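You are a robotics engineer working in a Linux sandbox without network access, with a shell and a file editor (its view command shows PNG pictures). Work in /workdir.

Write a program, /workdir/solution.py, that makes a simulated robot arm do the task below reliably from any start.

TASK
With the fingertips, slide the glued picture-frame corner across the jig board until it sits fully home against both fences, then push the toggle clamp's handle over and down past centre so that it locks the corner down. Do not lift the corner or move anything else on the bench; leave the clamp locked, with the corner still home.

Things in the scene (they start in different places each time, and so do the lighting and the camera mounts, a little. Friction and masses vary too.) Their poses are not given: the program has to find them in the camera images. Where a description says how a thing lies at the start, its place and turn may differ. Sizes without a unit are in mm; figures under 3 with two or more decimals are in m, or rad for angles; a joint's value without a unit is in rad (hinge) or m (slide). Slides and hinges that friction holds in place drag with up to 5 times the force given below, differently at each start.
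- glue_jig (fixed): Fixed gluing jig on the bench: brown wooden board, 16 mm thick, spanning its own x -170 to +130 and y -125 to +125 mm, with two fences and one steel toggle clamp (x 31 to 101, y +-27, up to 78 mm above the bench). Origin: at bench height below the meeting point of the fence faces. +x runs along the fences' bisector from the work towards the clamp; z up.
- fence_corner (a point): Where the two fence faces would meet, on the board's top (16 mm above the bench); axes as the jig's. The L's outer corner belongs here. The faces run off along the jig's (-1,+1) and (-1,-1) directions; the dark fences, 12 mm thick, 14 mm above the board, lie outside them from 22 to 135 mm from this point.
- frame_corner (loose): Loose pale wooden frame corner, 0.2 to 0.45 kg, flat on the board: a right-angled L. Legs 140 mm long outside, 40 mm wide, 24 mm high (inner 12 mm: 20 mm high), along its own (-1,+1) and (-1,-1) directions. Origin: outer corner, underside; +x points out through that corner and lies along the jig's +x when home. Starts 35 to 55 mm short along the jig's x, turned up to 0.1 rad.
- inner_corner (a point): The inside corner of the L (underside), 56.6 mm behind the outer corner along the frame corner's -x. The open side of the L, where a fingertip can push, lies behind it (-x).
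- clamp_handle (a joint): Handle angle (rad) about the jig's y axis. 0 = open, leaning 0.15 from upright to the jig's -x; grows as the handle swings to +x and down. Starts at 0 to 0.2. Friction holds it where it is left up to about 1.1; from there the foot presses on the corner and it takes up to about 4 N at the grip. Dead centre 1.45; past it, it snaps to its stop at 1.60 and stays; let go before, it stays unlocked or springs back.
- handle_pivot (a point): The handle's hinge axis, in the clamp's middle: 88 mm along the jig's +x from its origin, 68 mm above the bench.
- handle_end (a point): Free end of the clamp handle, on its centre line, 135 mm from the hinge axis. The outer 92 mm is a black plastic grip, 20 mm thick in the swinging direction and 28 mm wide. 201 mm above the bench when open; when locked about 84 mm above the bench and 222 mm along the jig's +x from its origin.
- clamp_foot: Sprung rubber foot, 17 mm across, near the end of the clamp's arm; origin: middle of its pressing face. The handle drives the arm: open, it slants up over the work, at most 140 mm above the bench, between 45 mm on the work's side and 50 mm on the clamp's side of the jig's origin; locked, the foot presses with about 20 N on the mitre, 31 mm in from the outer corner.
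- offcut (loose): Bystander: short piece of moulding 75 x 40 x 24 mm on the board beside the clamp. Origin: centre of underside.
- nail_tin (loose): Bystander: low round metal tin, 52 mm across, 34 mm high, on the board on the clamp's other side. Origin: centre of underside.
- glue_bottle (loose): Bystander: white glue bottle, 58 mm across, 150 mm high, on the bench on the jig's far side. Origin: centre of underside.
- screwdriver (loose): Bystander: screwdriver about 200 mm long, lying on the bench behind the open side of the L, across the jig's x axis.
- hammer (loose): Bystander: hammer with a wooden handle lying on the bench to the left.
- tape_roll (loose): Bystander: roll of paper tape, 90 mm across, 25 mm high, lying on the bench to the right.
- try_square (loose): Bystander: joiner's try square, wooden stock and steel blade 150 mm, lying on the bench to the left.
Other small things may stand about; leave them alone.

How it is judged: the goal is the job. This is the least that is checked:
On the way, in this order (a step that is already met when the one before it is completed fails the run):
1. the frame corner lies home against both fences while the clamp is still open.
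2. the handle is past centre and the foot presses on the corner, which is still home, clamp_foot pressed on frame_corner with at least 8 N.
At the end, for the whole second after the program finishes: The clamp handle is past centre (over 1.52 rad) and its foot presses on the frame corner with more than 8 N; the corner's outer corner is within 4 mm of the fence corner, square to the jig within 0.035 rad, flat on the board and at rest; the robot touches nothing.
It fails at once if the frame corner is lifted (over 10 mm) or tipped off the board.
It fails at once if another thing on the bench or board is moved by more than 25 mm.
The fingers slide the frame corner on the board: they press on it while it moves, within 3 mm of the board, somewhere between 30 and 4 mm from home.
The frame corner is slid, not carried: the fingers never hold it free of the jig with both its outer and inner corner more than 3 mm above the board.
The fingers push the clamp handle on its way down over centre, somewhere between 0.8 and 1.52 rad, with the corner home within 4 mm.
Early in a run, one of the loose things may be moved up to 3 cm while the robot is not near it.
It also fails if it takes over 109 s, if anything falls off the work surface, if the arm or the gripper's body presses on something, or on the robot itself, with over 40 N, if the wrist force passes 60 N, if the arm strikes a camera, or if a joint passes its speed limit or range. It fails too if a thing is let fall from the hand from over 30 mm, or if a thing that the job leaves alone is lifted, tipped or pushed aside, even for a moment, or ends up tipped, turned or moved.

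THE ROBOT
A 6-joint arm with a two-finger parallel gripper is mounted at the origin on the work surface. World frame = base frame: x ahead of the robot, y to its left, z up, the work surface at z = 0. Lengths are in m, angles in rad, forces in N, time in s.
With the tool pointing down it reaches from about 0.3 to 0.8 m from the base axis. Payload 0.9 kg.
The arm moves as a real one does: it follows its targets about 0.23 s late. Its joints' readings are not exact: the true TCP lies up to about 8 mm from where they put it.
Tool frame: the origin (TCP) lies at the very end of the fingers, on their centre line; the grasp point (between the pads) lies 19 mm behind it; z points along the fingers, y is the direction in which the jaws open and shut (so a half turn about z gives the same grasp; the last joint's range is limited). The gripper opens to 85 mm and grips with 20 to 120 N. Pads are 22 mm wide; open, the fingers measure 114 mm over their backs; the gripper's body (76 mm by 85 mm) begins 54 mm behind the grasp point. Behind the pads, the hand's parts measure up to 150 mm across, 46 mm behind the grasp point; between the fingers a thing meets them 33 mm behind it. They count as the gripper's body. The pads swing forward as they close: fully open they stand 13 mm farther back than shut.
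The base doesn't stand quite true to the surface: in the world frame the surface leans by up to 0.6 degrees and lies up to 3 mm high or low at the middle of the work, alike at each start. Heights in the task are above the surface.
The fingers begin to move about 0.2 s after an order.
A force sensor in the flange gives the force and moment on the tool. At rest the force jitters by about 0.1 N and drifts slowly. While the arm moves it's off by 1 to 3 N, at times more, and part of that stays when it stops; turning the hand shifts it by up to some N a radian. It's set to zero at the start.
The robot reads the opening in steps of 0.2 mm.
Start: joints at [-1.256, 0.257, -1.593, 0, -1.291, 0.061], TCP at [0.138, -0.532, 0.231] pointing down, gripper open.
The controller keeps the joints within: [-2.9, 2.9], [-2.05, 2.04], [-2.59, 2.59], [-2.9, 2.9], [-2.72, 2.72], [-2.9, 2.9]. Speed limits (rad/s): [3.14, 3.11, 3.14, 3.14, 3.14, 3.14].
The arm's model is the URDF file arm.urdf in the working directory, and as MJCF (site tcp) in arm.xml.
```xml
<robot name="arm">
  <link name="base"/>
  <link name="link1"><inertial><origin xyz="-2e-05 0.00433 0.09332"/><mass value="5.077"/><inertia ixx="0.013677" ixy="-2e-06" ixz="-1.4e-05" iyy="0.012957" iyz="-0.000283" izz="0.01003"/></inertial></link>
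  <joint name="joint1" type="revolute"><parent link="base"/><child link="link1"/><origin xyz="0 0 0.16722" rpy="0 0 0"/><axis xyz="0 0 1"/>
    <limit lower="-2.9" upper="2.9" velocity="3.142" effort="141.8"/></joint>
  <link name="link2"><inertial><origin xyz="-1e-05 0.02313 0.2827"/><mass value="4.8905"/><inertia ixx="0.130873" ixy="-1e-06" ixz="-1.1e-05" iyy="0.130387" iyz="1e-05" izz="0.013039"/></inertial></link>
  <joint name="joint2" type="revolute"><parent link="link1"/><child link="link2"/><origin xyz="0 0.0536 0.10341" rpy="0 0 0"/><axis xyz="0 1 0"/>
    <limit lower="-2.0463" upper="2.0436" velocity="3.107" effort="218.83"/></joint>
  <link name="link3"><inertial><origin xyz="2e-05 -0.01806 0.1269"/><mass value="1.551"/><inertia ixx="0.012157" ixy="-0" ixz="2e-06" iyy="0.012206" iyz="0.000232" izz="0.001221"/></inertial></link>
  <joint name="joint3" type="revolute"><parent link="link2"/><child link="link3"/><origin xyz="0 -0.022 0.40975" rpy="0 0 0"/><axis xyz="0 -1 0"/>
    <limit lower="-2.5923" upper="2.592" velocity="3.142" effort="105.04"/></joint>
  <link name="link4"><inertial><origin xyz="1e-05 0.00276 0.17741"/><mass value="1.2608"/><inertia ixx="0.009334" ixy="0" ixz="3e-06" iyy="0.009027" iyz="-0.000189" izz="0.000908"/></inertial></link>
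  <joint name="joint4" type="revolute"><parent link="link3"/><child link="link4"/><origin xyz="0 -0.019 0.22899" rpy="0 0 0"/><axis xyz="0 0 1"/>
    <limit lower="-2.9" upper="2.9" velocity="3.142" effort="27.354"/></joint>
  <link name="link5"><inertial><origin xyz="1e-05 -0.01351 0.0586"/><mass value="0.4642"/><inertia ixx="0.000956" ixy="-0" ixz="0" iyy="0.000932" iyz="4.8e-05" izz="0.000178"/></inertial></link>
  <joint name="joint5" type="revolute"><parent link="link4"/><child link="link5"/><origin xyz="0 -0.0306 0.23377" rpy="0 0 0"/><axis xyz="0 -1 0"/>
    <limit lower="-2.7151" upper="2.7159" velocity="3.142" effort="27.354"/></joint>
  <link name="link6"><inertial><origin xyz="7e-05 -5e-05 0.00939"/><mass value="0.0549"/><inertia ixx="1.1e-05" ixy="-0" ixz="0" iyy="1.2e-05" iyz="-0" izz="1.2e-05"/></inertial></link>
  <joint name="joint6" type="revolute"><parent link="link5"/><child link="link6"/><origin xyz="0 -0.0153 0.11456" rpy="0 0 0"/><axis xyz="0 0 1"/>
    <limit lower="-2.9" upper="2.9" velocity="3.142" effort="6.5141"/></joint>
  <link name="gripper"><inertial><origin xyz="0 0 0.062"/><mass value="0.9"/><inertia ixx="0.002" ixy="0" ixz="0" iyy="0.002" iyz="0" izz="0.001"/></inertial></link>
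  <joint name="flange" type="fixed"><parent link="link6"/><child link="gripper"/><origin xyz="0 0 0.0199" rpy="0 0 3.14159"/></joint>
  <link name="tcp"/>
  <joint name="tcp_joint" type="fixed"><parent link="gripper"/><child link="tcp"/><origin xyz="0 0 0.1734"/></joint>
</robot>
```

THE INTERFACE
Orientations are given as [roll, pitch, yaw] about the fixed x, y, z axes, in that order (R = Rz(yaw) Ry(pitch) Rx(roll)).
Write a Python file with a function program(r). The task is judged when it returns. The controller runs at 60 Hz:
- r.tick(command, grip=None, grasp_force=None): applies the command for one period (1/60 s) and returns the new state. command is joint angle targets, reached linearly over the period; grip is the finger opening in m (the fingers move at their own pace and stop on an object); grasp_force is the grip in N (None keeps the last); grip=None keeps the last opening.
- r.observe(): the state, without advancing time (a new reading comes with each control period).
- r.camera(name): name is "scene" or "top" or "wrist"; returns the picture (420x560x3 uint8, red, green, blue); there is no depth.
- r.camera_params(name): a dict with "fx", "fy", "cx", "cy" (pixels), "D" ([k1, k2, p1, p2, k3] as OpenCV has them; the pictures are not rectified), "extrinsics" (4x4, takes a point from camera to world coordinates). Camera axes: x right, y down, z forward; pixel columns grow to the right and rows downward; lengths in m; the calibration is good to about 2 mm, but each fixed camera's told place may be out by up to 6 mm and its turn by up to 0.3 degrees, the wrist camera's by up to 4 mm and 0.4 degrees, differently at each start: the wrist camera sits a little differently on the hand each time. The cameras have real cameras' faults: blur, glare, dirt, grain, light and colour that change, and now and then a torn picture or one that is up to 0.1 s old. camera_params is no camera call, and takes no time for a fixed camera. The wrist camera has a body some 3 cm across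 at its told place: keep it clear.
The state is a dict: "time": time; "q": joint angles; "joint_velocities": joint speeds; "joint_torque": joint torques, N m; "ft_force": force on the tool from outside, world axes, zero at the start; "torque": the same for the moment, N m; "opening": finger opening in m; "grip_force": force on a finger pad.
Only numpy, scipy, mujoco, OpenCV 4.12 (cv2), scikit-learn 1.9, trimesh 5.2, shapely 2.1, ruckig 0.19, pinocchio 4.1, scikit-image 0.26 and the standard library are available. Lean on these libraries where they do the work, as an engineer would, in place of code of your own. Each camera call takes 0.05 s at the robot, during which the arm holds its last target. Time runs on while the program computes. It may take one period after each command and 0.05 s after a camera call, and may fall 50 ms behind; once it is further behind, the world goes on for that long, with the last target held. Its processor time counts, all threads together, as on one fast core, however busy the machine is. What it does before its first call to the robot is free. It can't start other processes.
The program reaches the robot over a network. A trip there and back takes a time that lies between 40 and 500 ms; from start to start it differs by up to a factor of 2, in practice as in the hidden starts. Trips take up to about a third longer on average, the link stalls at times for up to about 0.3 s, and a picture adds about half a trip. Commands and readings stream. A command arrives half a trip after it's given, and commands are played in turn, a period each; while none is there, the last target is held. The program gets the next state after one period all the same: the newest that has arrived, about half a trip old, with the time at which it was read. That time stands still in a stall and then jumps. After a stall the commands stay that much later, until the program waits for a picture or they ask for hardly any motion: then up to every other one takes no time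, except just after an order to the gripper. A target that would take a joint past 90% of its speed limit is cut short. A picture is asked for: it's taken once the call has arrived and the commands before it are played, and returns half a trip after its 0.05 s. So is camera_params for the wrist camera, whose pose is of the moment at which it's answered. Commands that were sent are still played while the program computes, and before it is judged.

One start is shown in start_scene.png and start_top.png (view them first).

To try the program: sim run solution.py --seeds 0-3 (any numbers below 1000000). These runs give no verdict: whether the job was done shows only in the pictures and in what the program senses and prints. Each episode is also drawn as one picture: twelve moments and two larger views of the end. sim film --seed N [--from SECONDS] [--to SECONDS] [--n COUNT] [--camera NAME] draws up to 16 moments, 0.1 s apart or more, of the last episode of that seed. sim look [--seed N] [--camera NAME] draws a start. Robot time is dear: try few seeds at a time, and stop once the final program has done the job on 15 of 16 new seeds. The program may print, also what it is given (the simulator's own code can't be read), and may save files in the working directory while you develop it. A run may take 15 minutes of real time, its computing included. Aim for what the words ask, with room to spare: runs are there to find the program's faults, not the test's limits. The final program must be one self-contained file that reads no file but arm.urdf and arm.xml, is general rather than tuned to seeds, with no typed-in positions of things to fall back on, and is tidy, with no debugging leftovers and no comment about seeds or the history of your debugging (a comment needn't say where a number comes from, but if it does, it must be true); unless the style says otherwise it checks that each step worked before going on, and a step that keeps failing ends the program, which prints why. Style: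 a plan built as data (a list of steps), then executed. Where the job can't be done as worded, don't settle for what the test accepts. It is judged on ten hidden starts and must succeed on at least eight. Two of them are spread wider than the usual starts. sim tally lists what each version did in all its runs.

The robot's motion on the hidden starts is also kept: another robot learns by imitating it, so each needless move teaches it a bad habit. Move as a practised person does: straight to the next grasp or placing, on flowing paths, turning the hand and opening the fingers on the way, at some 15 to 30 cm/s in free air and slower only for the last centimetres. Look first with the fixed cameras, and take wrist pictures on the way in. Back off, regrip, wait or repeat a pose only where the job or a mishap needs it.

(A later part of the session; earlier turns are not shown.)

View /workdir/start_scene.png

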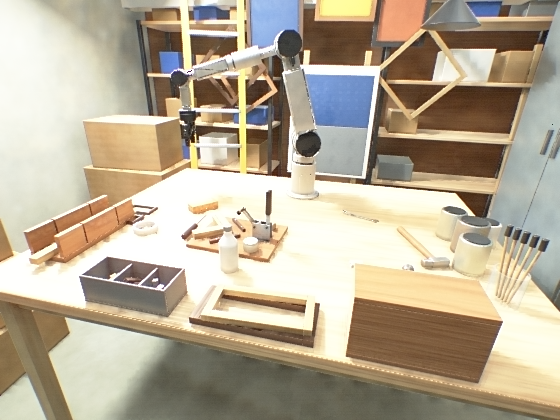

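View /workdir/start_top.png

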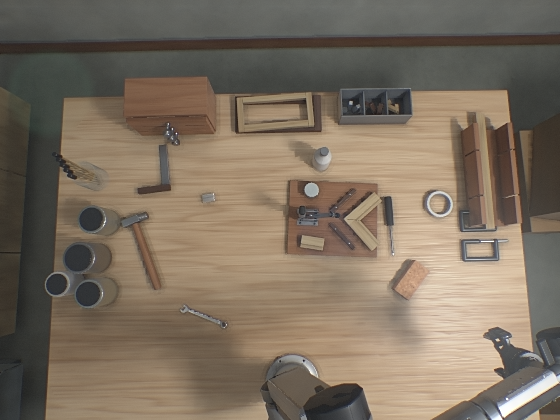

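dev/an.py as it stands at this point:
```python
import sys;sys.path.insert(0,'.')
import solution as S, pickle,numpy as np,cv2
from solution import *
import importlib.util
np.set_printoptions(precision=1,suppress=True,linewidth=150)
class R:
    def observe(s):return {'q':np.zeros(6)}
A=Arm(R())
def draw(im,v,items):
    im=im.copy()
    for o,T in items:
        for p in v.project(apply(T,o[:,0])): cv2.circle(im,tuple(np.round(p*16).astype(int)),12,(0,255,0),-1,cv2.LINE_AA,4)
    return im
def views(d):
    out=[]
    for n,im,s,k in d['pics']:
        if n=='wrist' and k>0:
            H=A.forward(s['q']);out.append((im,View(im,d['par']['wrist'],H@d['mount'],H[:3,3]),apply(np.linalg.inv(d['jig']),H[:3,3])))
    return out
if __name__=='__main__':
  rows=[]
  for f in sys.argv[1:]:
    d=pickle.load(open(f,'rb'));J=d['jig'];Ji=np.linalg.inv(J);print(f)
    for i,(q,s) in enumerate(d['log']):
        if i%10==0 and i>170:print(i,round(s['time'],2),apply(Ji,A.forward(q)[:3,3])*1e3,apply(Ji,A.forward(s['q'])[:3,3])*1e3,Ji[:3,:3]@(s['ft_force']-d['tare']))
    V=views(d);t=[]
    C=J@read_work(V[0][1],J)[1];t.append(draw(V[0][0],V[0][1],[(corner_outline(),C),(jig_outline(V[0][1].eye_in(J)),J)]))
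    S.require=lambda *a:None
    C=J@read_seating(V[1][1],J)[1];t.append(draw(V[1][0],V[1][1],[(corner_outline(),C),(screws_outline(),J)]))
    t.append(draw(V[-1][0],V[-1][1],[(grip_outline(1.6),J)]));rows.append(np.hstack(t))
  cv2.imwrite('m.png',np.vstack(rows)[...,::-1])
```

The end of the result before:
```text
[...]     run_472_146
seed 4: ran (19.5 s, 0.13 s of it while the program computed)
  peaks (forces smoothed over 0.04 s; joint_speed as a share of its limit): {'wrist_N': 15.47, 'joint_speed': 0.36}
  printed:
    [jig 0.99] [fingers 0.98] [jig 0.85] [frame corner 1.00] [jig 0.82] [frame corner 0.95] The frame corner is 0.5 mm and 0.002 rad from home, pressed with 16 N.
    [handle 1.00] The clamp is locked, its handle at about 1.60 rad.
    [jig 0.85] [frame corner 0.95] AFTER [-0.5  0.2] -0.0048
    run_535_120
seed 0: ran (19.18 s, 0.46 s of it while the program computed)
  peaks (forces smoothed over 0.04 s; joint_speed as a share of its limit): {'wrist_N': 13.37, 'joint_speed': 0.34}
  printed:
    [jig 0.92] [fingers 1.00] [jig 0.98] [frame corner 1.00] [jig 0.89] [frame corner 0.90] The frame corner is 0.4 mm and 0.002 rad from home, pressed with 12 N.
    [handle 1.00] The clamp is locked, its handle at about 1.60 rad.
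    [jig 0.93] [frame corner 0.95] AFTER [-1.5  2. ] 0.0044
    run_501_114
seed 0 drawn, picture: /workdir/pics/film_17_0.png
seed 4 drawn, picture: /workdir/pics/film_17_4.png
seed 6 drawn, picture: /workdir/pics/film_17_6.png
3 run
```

```bash
cd /workdir; python - <<'E'
import sys;sys.path.insert(0,'dev')
from an import *
T=[]
for n in ('501_114','472_146'):
    d=pickle.load(open(f'data/run_{n}.pkl','rb'));Ji=np.linalg.inv(d['jig']);k=d['pics'][3][3];print(n)
    for i in range(k+34,k+120,3):
        q,s=d['log'][i];print(round(s['time'],2),apply(Ji,A.forward(q)[:3,3])*1e3,apply(Ji,A.forward(s['q'])[:3,3])*1e3,Ji[:3,:3]@(s['ft_force']-d['tare']),(s['q']-d['log'][k+10][1]['q'])*1e3)
    T.append(cv2.resize(views(d)[-1][0][70:270,120:420],None,fx=3,fy=3,interpolation=cv2.INTER_CUBIC))
cv2.imwrite('m.png',np.hstack(T)[...,::-1])
E
sim film --seed 0 --from 9.6 --to 11.1 --n 16 --camera wrist
```

View /workdir/m.png

```text
501_114
9.52 [-75.6   1.3  26.4] [-72.6   0.1  25.7] [-12.3  -2.3   5. ] [ 0. -0.  0. -0.  0. -0.]
9.58 [-76.3   1.3  26.4] [-72.6   0.1  25.7] [-12.2  -2.3   5. ] [-0. -0.  0. -0. -0. -0.]
9.63 [-77.1   1.3  26.4] [-72.6   0.1  25.7] [-12.   -2.3   5. ] [ 0. -0.  0. -0. -0.  0.]
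9.68 [-78.2   1.3  26.4] [-72.6   0.1  25.7] [-12.2  -2.4   5. ] [ 0. -0.  0.  0.  0. -0.]
9.73 [-79.7   1.3  26.5] [-72.6   0.1  25.7] [-12.1  -2.2   5. ] [ 0.  0.  0. -0.  0. -0.]
9.78 [-81.6   1.3  27. ] [-72.6   0.1  25.7] [-12.3  -2.3   5.2] [ 0. -0.  0. -0. -0.  0.]
9.81 [-83.8   1.3  28.5] [-72.6   0.1  25.7] [-12.3  -2.3   5.1] [ 0. -0.  0. -0. -0. -0.]
9.88 [-85.9   1.3  31.4] [-72.6   0.1  25.7] [-12.4  -2.4   4.9] [ 0.   0.   0.   0.  -0.  -0.2]
9.93 [-87.7   1.3  36.2] [-72.6   0.1  25.7] [-12.2  -2.2   4.9] [-0.  -0.   0.  -0.  -0.  -0.9]
9.98 [-89.    1.2  43.3] [-72.7   0.1  25.7] [-9.  -2.2  4.5] [-0.3 -0.  -0.   0.1 -0.1 -1.8]
10.03 [-89.8   1.1  52.9] [-72.8   0.   25.7] [-5.4 -1.9  3.4] [-0.7  0.  -0.   0.2 -0.1 -2.6]
10.07 [-90.2   1.   64.6] [-72.9   0.2  25.7] [-3.5 -2.8  3. ] [-1.2  0.   0.   0.8 -0.7 -3.6]
10.1 [-90.3   0.8  77.8] [-73.    0.2  25.8] [-2.6 -3.3  2.4] [-1.6  0.  -0.   1.2 -1.  -4.1]
10.15 [-90.2   0.6  91.7] [-73.1   0.4  25.9] [-0.1 -4.6  0.7] [-2.6  0.   0.   2.3 -2.2 -5.5]
10.22 [-89.8   0.4 105.6] [-74.    1.3  26. ] [-0.4 -2.8 -0.3] [-5.3  0.  -0.1  2.6 -5.7 -7.7]
10.28 [-88.3   0.3 119. ] [-75.1   2.1  26. ] [ 0.  -1.6 -1. ] [-8.2  0.1 -0.1  2.6 -9.2 -9.8]
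10.33 [-84.8   0.1 131.6] [-76.2   2.9  26.2] [ 0.5 -0.4 -0.5] [-11.2   0.1  -0.2   2.6 -12.4 -11.7]
10.34 [-79.1   0.1 143.4] [-76.4   3.   26.2] [ 0.2  0.  -0.4] [-11.8   0.1  -0.2   2.6 -12.9 -12.1]
10.39 [-71.3   0.  154.1] [-77.9   3.5  26.3] [ 0.7  0.1 -0.7] [-15.4   0.1  -0.1   2.6 -15.7 -14. ]
10.47 [-62.3   0.  163.2] [-81.    4.   27.2] [ 0.8 -0.2 -0.5] [-22.3  -0.7   1.2   1.1 -22.2 -15.9]
10.53 [-53.   0. 170.] [-83.1   4.   29.5] [ 0.   0.2 -0.7] [-26.5  -4.3   2.7  -2.4 -28.9 -15.9]
10.57 [-43.8   0.  174.2] [-85.1   3.7  33.8] [-0.2  0.2 -0.5] [-30.1 -11.7   4.7  -6.7 -38.5 -13.8]
10.6 [-34.7   0.  176. ] [-85.9   3.5  36.7] [-0.  -0.6 -0.8] [-31.7 -16.8   5.9  -9.3 -44.5 -11.3]
10.65 [-25.7   0.  176.1] [-87.2   2.9  44.2] [-0.3 -0.7 -0.3] [-34.2 -29.9   8.9 -15.  -59.   -4.6]
10.72 [-16.7   0.  175.5] [-88.4   2.   56.9] [-0.4 -0.3  1. ] [-36.4 -52.   14.3 -23.5 -83.1   7.5]
10.77 [ -7.7   0.  174.9] [-88.8   1.5  67.9] [-1.   0.8 -0. ] [ -37.1  -70.8   19.3  -30.4 -104.3   18.8]
10.82 [  1.3   0.  174.2] [-88.9   0.9  81.9] [-1.4 -0.3 -0.9] [ -37.3  -94.    26.6  -38.7 -131.2   33.7]
10.88 [ 10.2   0.  173.5] [-89.    0.3  94.5] [-1.   0.2 -0.5] [ -37.3 -114.2   33.7  -45.5 -154.9   48.2]
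10.93 [ 19.1   0.  172.9] [-88.4  -0.2 107.1] [-1.5 -0.8 -0.9] [ -35.5 -134.1   41.4  -52.1 -178.1   64.5]
472_146
9.88 [-75.7   0.9  26.2] [-72.9   0.1  26.2] [-12.1   1.3  -0.2] [ 0. -0. -0.  0. -0.  0.]
9.93 [-76.4   0.9  26.2] [-72.9   0.1  26.2] [-12.    1.3  -0.2] [ 0. -0. -0. -0.  0.  0.]
9.97 [-77.2   0.9  26.2] [-72.9   0.1  26.2] [-12.    1.3  -0.1] [ 0. -0. -0. -0.  0.  0.]
10.0 [-78.3   0.9  26.2] [-72.9   0.1  26.2] [-12.    1.4  -0.2] [ 0.  0. -0. -0.  0. -0.]
10.05 [-79.8   0.9  26.3] [-72.9   0.1  26.2] [-12.1   1.1  -0.1] [ 0. -0. -0. -0. -0. -0.]
10.12 [-81.7   0.9  26.8] [-72.9   0.1  26.2] [-11.9   1.4  -0. ] [ 0. -0. -0. -0. -0.  0.]
10.18 [-83.9   0.9  28.3] [-72.8   0.1  26.2] [-11.9   1.2  -0.2] [ 0. -0. -0.  0. -0.  0.]
10.22 [-86.    0.9  31.1] [-72.9   0.1  26.2] [-12.2   1.5  -0.1] [ 0. -0.  0. -0. -0.  0.]
10.27 [-87.8   0.9  35.9] [-72.9   0.1  26.2] [-11.8   1.4  -0.4] [ 0. -0. -0. -0. -0.  0.]
10.32 [-89.1   0.8  43.1] [-72.9   0.1  26.2] [-12.1   1.5  -0.1] [ 0.  -0.  -0.   0.  -0.  -0.5]
10.38 [-89.9   0.8  52.7] [-72.9   0.1  26.2] [-10.    1.   -0.2] [-0.2  0.  -0.   0.1 -0.  -1.4]
10.43 [-90.3   0.7  64.4] [-73.1   0.1  26.2] [-6.1  0.4 -0.6] [-0.6 -0.  -0.   0.2 -0.1 -2.1]
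10.44 [-90.3   0.5  77.6] [-73.2   0.1  26.2] [-5.1 -0.2 -0.7] [-0.8 -0.  -0.   0.2 -0.1 -2.4]
10.46 [-90.3   0.4  91.5] [-73.2   0.2  26.2] [-3.9 -0.7 -0.8] [-1.   0.  -0.   0.2 -0.3 -2.7]
10.51 [-89.8   0.3 105.3] [-73.4   0.3  26.2] [-2.2 -2.1 -1.3] [-1.7  0.   0.   0.8 -0.9 -3.7]
10.62 [-88.3   0.2 118.8] [-74.2   1.   26.8] [-0.4 -1.9 -2. ] [-5.3  0.   0.9  2.2 -5.5 -6.7]
10.68 [-84.9   0.1 131.4] [-75.    1.3  27.1] [-0.  -0.5 -0.5] [-7.6  0.3  2.   2.2 -8.8 -8.2]
10.72 [-79.2   0.  143.2] [-76.1   1.5  27.3] [ 0.3  0.  -0.7] [-10.4   1.2   3.4   2.2 -11.3  -9.9]
10.78 [-71.4   0.  153.9] [-77.5   1.3  27.4] [-0.  -0.1 -1.1] [-13.8   2.3   5.2   2.2 -13.3 -11.7]
10.8 [-62.5   0.  163. ] [-78.4   1.3  27.6] [ 0.3 -0.  -1.2] [-15.6   2.7   6.1   2.2 -14.6 -12.5]
10.85 [-53.1   0.  169.9] [-80.    1.2  28.4] [ 0.4 -0.7 -0.2] [-19.6   2.7   8.3   2.2 -18.5 -13.8]
10.93 [-43.9   0.  174.2] [-82.9   2.   30.1] [ 0.4 -0.1 -0.6] [-25.5   2.   11.8  -1.8 -28.  -14. ]
10.97 [-34.8   0.  176. ] [-84.7   2.7  33.3] [-0.3  0.3 -1.4] [-29.   -2.6  14.2  -5.8 -37.8 -12.5]
11.01 [-25.8   0.  176.1] [-85.7   2.8  36.9] [ 0.9  0.3 -1.2] [-31.   -8.5  16.   -8.8 -46.1  -9.6]
11.06 [-16.8   0.  175.5] [-87.    2.5  44.4] [ 0.4  0.6 -1.2] [-33.2 -21.3  19.5 -13.7 -61.3  -3.6]
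11.11 [ -7.8   0.  174.9] [-88.    1.9  54. ] [0.2 0.1 0.2] [-34.8 -37.4  23.8 -18.7 -79.5   4.3]
11.18 [  1.1   0.  174.2] [-88.7   1.2  68.7] [-0.7 -1.5 -0.6] [ -35.7  -62.1   30.9  -26.  -107.9   17.3]
11.22 [ 10.1   0.  173.6] [-88.9   0.7  80.9] [ 0.3 -0.4 -0.6] [ -35.8  -81.9   37.   -31.5 -131.1   28.6]
11.26 [ 19.   0. 173.] [-89.    0.4  89.2] [-0.3 -0.3 -1.5] [ -35.8  -95.4   41.4  -35.  -147.    36.9]
picture: /workdir/pics/part_0_0.png
```

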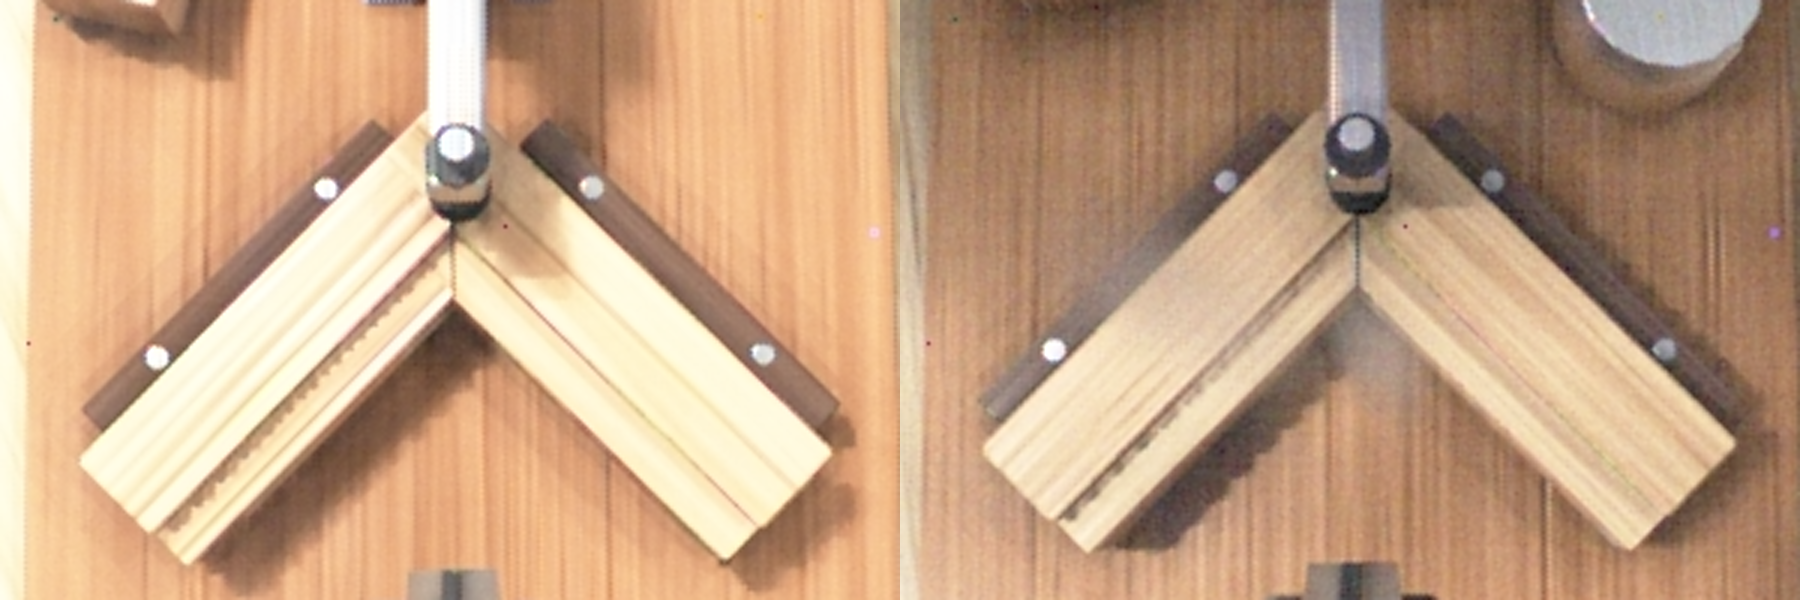

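```bash
cd /workdir; python - <<'E'
import sys;sys.path.insert(0,'dev')
from an import *
for n in ('501_114','535_120','472_146'):
    d=pickle.load(open(f'data/run_{n}.pkl','rb'));Ji=np.linalg.inv(d['jig']);k=d['pics'][3][3];print(n)
    q0=d['log'][k+10][1]['q']
    print('slide')
    for i in range(k-100,k,20):
        q,s=d['log'][i];print((q-q0)*1e3,(s['q']-q0)*1e3)
    print('retreat')
    for i in range(k,k+100,6):
        q,s=d['log'][i];print(round(s['time'],2),(q-q0)*1e3,(s['q']-q0)*1e3,apply(Ji,A.forward(s['q'])[:3,3])*1e3,Ji[:3,:3]@(s['ft_force']-d['tare']),s['joint_torque'])
E
```

```text
501_114
slide
[-98.8   3.    4.9 -13.4 -37.8 -85.6] [-113.2  -77.7   30.9  -48.6 -141.4  -35.9]
[-64.2  -0.3   0.1  -7.5 -25.4 -57.4] [-108.4  -21.9   11.7  -25.7  -70.1  -74.6]
[-23.   -1.1  -0.4  -1.6 -12.2 -22.4] [-97.9   0.3   5.1 -14.3 -40.2 -83.9]
[-1.7 -1.  -0.1  1.1 -5.5 -4.1] [-67.    0.5   0.8  -8.5 -26.4 -59.7]
[ 2.7 -1.2 -0.4  1.7 -4.  -0.3] [-25.9   0.5  -0.1  -2.1 -13.3 -25.1]
retreat
8.96 [ 2.7 -1.2 -0.4  1.7 -4.  -0.3] [-0.  0.  0. -0. -0. -0.] [-72.6   0.1  25.7] [-12.   -2.6   5.1] [ 11.1 -28.4   4.    2.   -0.9   0.2]
9.01 [ 2.6 -1.2 -0.4  1.7 -4.1 -0.4] [-0. -0.  0.  0.  0. -0.] [-72.6   0.1  25.7] [-12.1  -2.3   5. ] [ 11.1 -28.4   4.    2.   -0.9   0.2]
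9.12 [ 1.7 -1.1 -0.2  1.7 -4.5 -1. ] [-0. -0.  0. -0. -0. -0.] [-72.6   0.1  25.7] [-12.3  -2.4   4.9] [ 11.1 -28.4   4.    2.   -0.9   0.2]
9.24 [-0.6 -0.7  0.3  1.7 -5.8 -2.6] [-0. -0.  0. -0. -0. -0.] [-72.6   0.1  25.7] [-12.2  -2.2   5. ] [ 11.2 -28.4   4.    2.   -0.9   0.2]
9.35 [-3.7 -0.2  0.9  1.6 -7.4 -4.8] [-0. -0.  0. -0.  0.  0.] [-72.6   0.1  25.7] [-12.2  -2.5   5. ] [ 11.1 -28.4   4.    2.   -0.9   0.2]
9.45 [-6.9  0.3  1.5  1.5 -9.1 -7. ] [-0.  0.  0. -0. -0.  0.] [-72.6   0.1  25.7] [-12.2  -2.4   4.9] [ 11.2 -28.4   4.    2.   -0.9   0.2]
9.57 [-10.1   0.9   2.1   1.4 -10.8  -9.2] [ 0. -0.  0. -0. -0. -0.] [-72.6   0.1  25.7] [-12.1  -2.4   5.2] [ 11.  -28.4   4.    2.   -0.9   0.2]
9.67 [-13.8   1.4   2.8   1.2 -12.7 -11.9] [-0.  0.  0. -0. -0. -0.] [-72.6   0.1  25.7] [-12.4  -2.1   5. ] [  9.8 -28.1   4.2   2.   -1.    0.1]
9.77 [-20.5   1.4   3.7   0.2 -16.1 -16.7] [ 0. -0.  0. -0. -0. -0.] [-72.6   0.1  25.7] [-12.3  -2.1   5.2] [  7.5 -27.6   4.4   2.   -1.1  -0. ]
9.84 [-29.5  -4.5   5.3  -3.8 -25.9 -19.8] [ 0. -0.  0. -0. -0. -0.] [-72.6   0.1  25.7] [-12.3  -2.4   5.1] [  4.6 -26.9   4.8   2.   -1.4  -0.2]
9.97 [-36.2 -23.5   8.5 -12.7 -47.9 -12.8] [-0.1 -0.   0.   0.  -0.  -1.5] [-72.6   0.1  25.7] [-10.7  -2.1   4.5] [ -0.5 -25.3   5.6   2.   -2.   -0.3]
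10.06 [-38.7 -59.   15.3 -27.2 -87.    8.2] [-1.   0.  -0.   0.5 -0.5 -3.3] [-72.9   0.1  25.7] [-3.5 -2.9  3.2] [ -3.4 -23.9   6.4   1.7  -2.2  -0.3]
10.13 [ -38.4 -103.7   28.   -43.8 -139.    37.8] [-2.2  0.   0.   2.  -1.7 -5. ] [-73.    0.3  25.8] [-0.8 -4.4  1. ] [ -5.1 -22.6   7.4   1.   -2.5  -0.3]
10.27 [ -35.2 -146.7   45.   -58.6 -192.8   69.3] [-7.3  0.1 -0.1  2.6 -8.2 -9.1] [-74.7   1.9  26. ] [-0.2 -1.9 -1.4] [ -5.8 -19.6  10.2   0.6  -1.9  -0.2]
10.33 [ -18.9 -184.    62.5  -69.2 -237.5  108.6] [-11.2   0.1  -0.2   2.6 -12.4 -11.7] [-76.2   2.9  26.2] [ 0.5 -0.4 -0.5] [ -6.3 -20.1  12.1   0.3  -1.2  -0.2]
10.46 [  14.3 -213.7   78.2  -75.9 -268.2  158.5] [-20.9  -0.2   0.8   2.  -20.5 -15.7] [-80.2   3.9  26.8] [ 0.9  0.1 -1.1] [ -5.5 -38.9  14.4  -1.   -1.3  -0.2]
10.56 [  53.1 -230.8   89.2  -79.3 -280.9  206. ] [-29.   -8.8   4.   -5.2 -34.9 -15.1] [-84.5   3.8  32.1] [ 0.3 -0.1 -0.9] [ -4.  -44.8  14.8  -0.9  -1.4   0.2]
535_120
slide
[-85.9  15.1  21.7 -12.8 -38.  -72.2] [-104.2  -49.6   41.8  -35.8 -124.1  -41.2]
[-53.6   8.8  12.2  -6.4 -25.1 -46.4] [-100.1   -2.4   29.7  -21.7  -66.1  -70.3]
[-18.    3.4   4.1   0.1 -11.4 -17.5] [-88.6  13.8  22.8 -13.9 -41.  -73.9]
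[ 0.4  0.9  0.5  3.3 -4.5 -2.5] [-59.6  13.6  14.2  -7.9 -27.5 -51.3]
[ 4.1  0.2 -0.6  4.  -3.   0.5] [-22.6   5.    5.   -0.8 -13.3 -21.7]
retreat
9.27 [ 4.1  0.2 -0.6  4.  -3.   0.5] [ 0. -0. -0. -0. -0. -0.] [-72.6   0.4  24.3] [-15.6   0.6   0.1] [ 13.3 -35.2   4.7   2.8  -0.7   0.4]
9.34 [ 4.1  0.2 -0.6  4.  -3.   0.5] [ 0. -0. -0. -0.  0.  0.] [-72.6   0.4  24.3] [-15.8   0.5   0.2] [ 13.3 -35.2   4.7   2.8  -0.7   0.4]
9.45 [ 3.4  0.2 -0.6  3.9 -3.   0.3] [-0.  0.  0. -0. -0.  0.] [-72.6   0.4  24.3] [-15.8   0.4   0. ] [ 13.3 -35.2   4.7   2.8  -0.7   0.4]
9.53 [ 1.6  0.2 -0.5  3.8 -3.1 -0.2] [ 0.  0.  0. -0. -0.  0.] [-72.6   0.4  24.3] [-15.6   0.5   0.2] [ 13.3 -35.2   4.7   2.8  -0.7   0.4]
9.64 [-0.9  0.2 -0.5  3.6 -3.2 -0.8] [ 0.  0.  0. -0. -0.  0.] [-72.6   0.4  24.3] [-15.8   0.7   0.2] [ 13.3 -35.2   4.7   2.8  -0.7   0.4]
9.7 [-3.4  0.3 -0.4  3.4 -3.3 -1.5] [ 0.  0. -0. -0. -0. -0.] [-72.6   0.4  24.3] [-15.6   0.7   0.1] [ 13.3 -35.2   4.7   2.8  -0.7   0.4]
9.85 [-5.9  0.3 -0.3  3.2 -3.4 -2.2] [ 0.  0.  0. -0. -0.  0.] [-72.6   0.4  24.3] [-15.9   0.6  -0.1] [ 13.3 -35.2   4.7   2.8  -0.7   0.4]
9.97 [-8.9  0.4 -0.1  2.9 -3.8 -3.3] [ 0.  0. -0.  0. -0.  0.] [-72.6   0.4  24.3] [-15.8   0.3   0.2] [ 12.9 -35.2   4.7   2.8  -0.7   0.3]
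10.07 [-14.5   0.6   1.2   1.8  -6.1  -6.5] [ 0. -0.  0. -0. -0.  0.] [-72.6   0.4  24.4] [-15.9   0.6  -0.1] [ 11.  -35.2   4.8   2.7  -0.7   0.3]
10.17 [-22.2  -3.8   4.   -1.4 -14.9  -9.1] [-0.  0. -0. -0. -0. -0.] [-72.6   0.4  24.3] [-15.7   0.5  -0. ] [  7.5 -35.2   4.8   2.7  -0.8   0.2]
10.26 [-28.2 -19.7   8.2  -7.8 -35.1  -4.2] [ 0.  0.  0. -0. -0.  0.] [-72.6   0.4  24.3] [-15.9   0.7   0. ] [  3.9 -35.1   4.9   2.6  -0.8   0.1]
10.35 [-30.9 -50.6  15.4 -17.8 -70.8  11.6] [-0.2 -0.   0.   0.1 -0.   0. ] [-72.7   0.4  24.4] [-12.8   0.2  -0.4] [  1.4 -35.1   4.9   2.6  -0.8  -0. ]
10.47 [ -31.4  -89.7   27.7  -29.5 -118.3   34.4] [-1.   0.  -0.   0.3 -0.1  0. ] [-73.1   0.4  24.4] [-5.9 -0.5 -0.2] [ -2.4 -34.9   5.1   2.5  -0.9  -0.2]
10.57 [ -29.8 -127.9   43.8  -39.9 -168.    59.1] [-2.4  0.  -0.   2.1 -0.2 -1. ] [-73.4   0.3  24.4] [-1.8 -0.3 -0.8] [ -5.2 -34.2   5.5   1.6  -1.3  -0.2]
10.66 [ -17.3 -162.9   58.3  -46.9 -209.7   90.5] [-5.6  0.  -0.   3.8 -2.2 -3.1] [-74.5   0.7  24.6] [ 0.1  0.  -0.2] [ -7.  -34.9   6.9   0.8  -1.2  -0.2]
10.75 [  10.6 -194.    68.   -50.5 -238.5  131.9] [-11.6  -0.6  -0.    3.8  -7.   -5.4] [-77.2   1.9  25.1] [-0.3 -0.2 -1.2] [ -6.  -40.1  10.3  -0.2  -1.3  -0.2]
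10.85 [  44.4 -215.3   72.4  -51.5 -251.1  172.9] [-19.2  -6.4   0.1   1.5 -17.9  -6. ] [-80.9   3.7  28.6] [ 0.6  0.4 -1.1] [ -4.4 -41.6  15.8  -0.9  -1.2  -0.1]
472_146
slide
[-93.4  18.   26.6 -20.1 -39.7 -74.2] [-115.1  -81.3   71.4  -56.1 -184.3  -18.5]
[-63.1  11.2  15.  -12.4 -26.4 -51.8] [-99.8 -19.2  37.1 -33.7 -87.8 -54.3]
[-23.2   4.5   5.6  -3.5 -12.  -20.4] [-95.2  13.   28.2 -22.3 -46.6 -71.4]
[-1.7  1.2  1.   1.1 -4.4 -3.3] [-72.1  15.   18.4 -15.2 -30.1 -58.9]
[ 2.9  0.2 -0.5  2.1 -2.6  0.2] [-31.1   7.3   7.2  -5.4 -15.  -27. ]
retreat
9.31 [ 2.9  0.2 -0.5  2.1 -2.6  0.2] [ 0. -0. -0. -0. -0. -0.] [-72.8   0.1  26.2] [-12.    1.5  -0.1] [ 10.8 -31.3   4.1   2.   -0.6   0.3]
9.39 [ 2.8  0.2 -0.5  2.1 -2.6  0.2] [ 0.  0. -0. -0. -0.  0.] [-72.9   0.1  26.2] [-12.1   1.3  -0.3] [ 10.8 -31.3   4.1   2.   -0.6   0.3]
9.51 [ 2.   0.5 -0.1  2.  -3.1 -0.4] [ 0.  0. -0. -0. -0. -0.] [-72.9   0.1  26.2] [-12.1   1.2  -0.2] [ 10.8 -31.3   4.1   2.   -0.6   0.3]
9.6 [-0.3  1.2  0.8  1.9 -4.3 -1.9] [ 0. -0. -0. -0. -0.  0.] [-72.9   0.1  26.2] [-12.1   1.1  -0.2] [ 10.8 -31.3   4.1   2.   -0.6   0.3]
9.66 [-3.4  2.2  2.2  1.8 -6.  -4. ] [ 0. -0. -0. -0.  0.  0.] [-72.9   0.1  26.2] [-12.    1.3  -0.3] [ 10.8 -31.3   4.1   2.   -0.6   0.3]
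9.81 [-6.5  3.3  3.5  1.7 -7.7 -6. ] [ 0.  0. -0.  0.  0. -0.] [-72.8   0.1  26.2] [-11.9   1.3   0. ] [ 10.8 -31.3   4.1   2.   -0.6   0.3]
9.91 [-9.7  4.3  4.9  1.5 -9.4 -8.1] [ 0.  0. -0. -0. -0.  0.] [-72.9   0.1  26.2] [-12.1   1.4  -0.2] [ 10.8 -31.3   4.2   2.   -0.6   0.3]
9.99 [-13.3   5.5   6.5   1.2 -11.3 -10.6] [ 0.  0. -0. -0. -0.  0.] [-72.8   0.1  26.2] [-12.    1.4  -0.1] [ 10.4 -31.1   4.2   2.   -0.7   0.3]
10.11 [-19.8   6.7   9.2  -0.2 -15.  -14.8] [ 0.  0.  0. -0. -0.  0.] [-72.9   0.1  26.2] [-12.    1.2  -0.4] [  9.1 -30.5   4.6   2.   -0.8   0.2]
10.21 [-28.3   2.7  13.4  -4.2 -25.1 -17.5] [ 0. -0. -0. -0.  0.  0.] [-72.9   0.1  26.2] [-12.2   1.3  -0.2] [  6.1 -29.1   5.3   2.   -1.    0. ]
10.3 [-34.8 -14.7  18.5 -11.9 -47.7 -11.7] [ 0.   0.  -0.  -0.  -0.  -0.2] [-72.9   0.1  26.2] [-12.1   1.2  -0.2] [  1.6 -26.9   6.6   2.   -1.4  -0.1]
10.41 [-37.2 -49.2  26.1 -23.4 -87.    6.4] [-0.5  0.  -0.   0.1 -0.1 -1.9] [-73.    0.1  26.2] [-7.5  0.7 -0.4] [ -1.8 -23.8   8.5   1.9  -1.9  -0.2]
10.44 [ -36.9  -93.4   38.5  -36.3 -139.1   32.1] [-0.8 -0.  -0.   0.2 -0.1 -2.4] [-73.2   0.1  26.2] [-5.1 -0.2 -0.7] [ -2.9 -22.7   9.1   1.9  -2.1  -0.2]
10.61 [ -33.8 -136.7   54.3  -47.5 -192.9   59.8] [-4.6  0.   0.6  2.2 -4.4 -6.3] [-74.    0.8  26.7] [-1.2 -2.  -2.9] [ -5.6 -12.   13.    1.1  -2.1  -0.2]
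10.71 [ -18.4 -177.2   67.1  -54.3 -237.6   95. ] [ -9.4   0.9   2.9   2.2 -10.7  -9.3] [-75.6   1.5  27.3] [-0.2 -0.4 -0.4] [ -6.3 -10.4  13.8   0.7  -1.1  -0.2]
10.79 [  13.4 -214.6   73.5  -56.8 -268.2  140.5] [-15.    2.5   5.8   2.2 -14.1 -12.2] [-78.1   1.3  27.5] [ 0.  -0.  -0.8] [ -6.1 -14.2  13.9  -0.1  -1.3  -0.2]
10.91 [  51.2 -241.    73.9  -56.4 -280.9  185. ] [-24.2   2.5  11.   -0.6 -25.4 -14. ] [-82.2   1.8  29.5] [-0.   0.1 -0.6] [ -4.8 -41.3  14.   -0.9  -1.5  -0.1]
```

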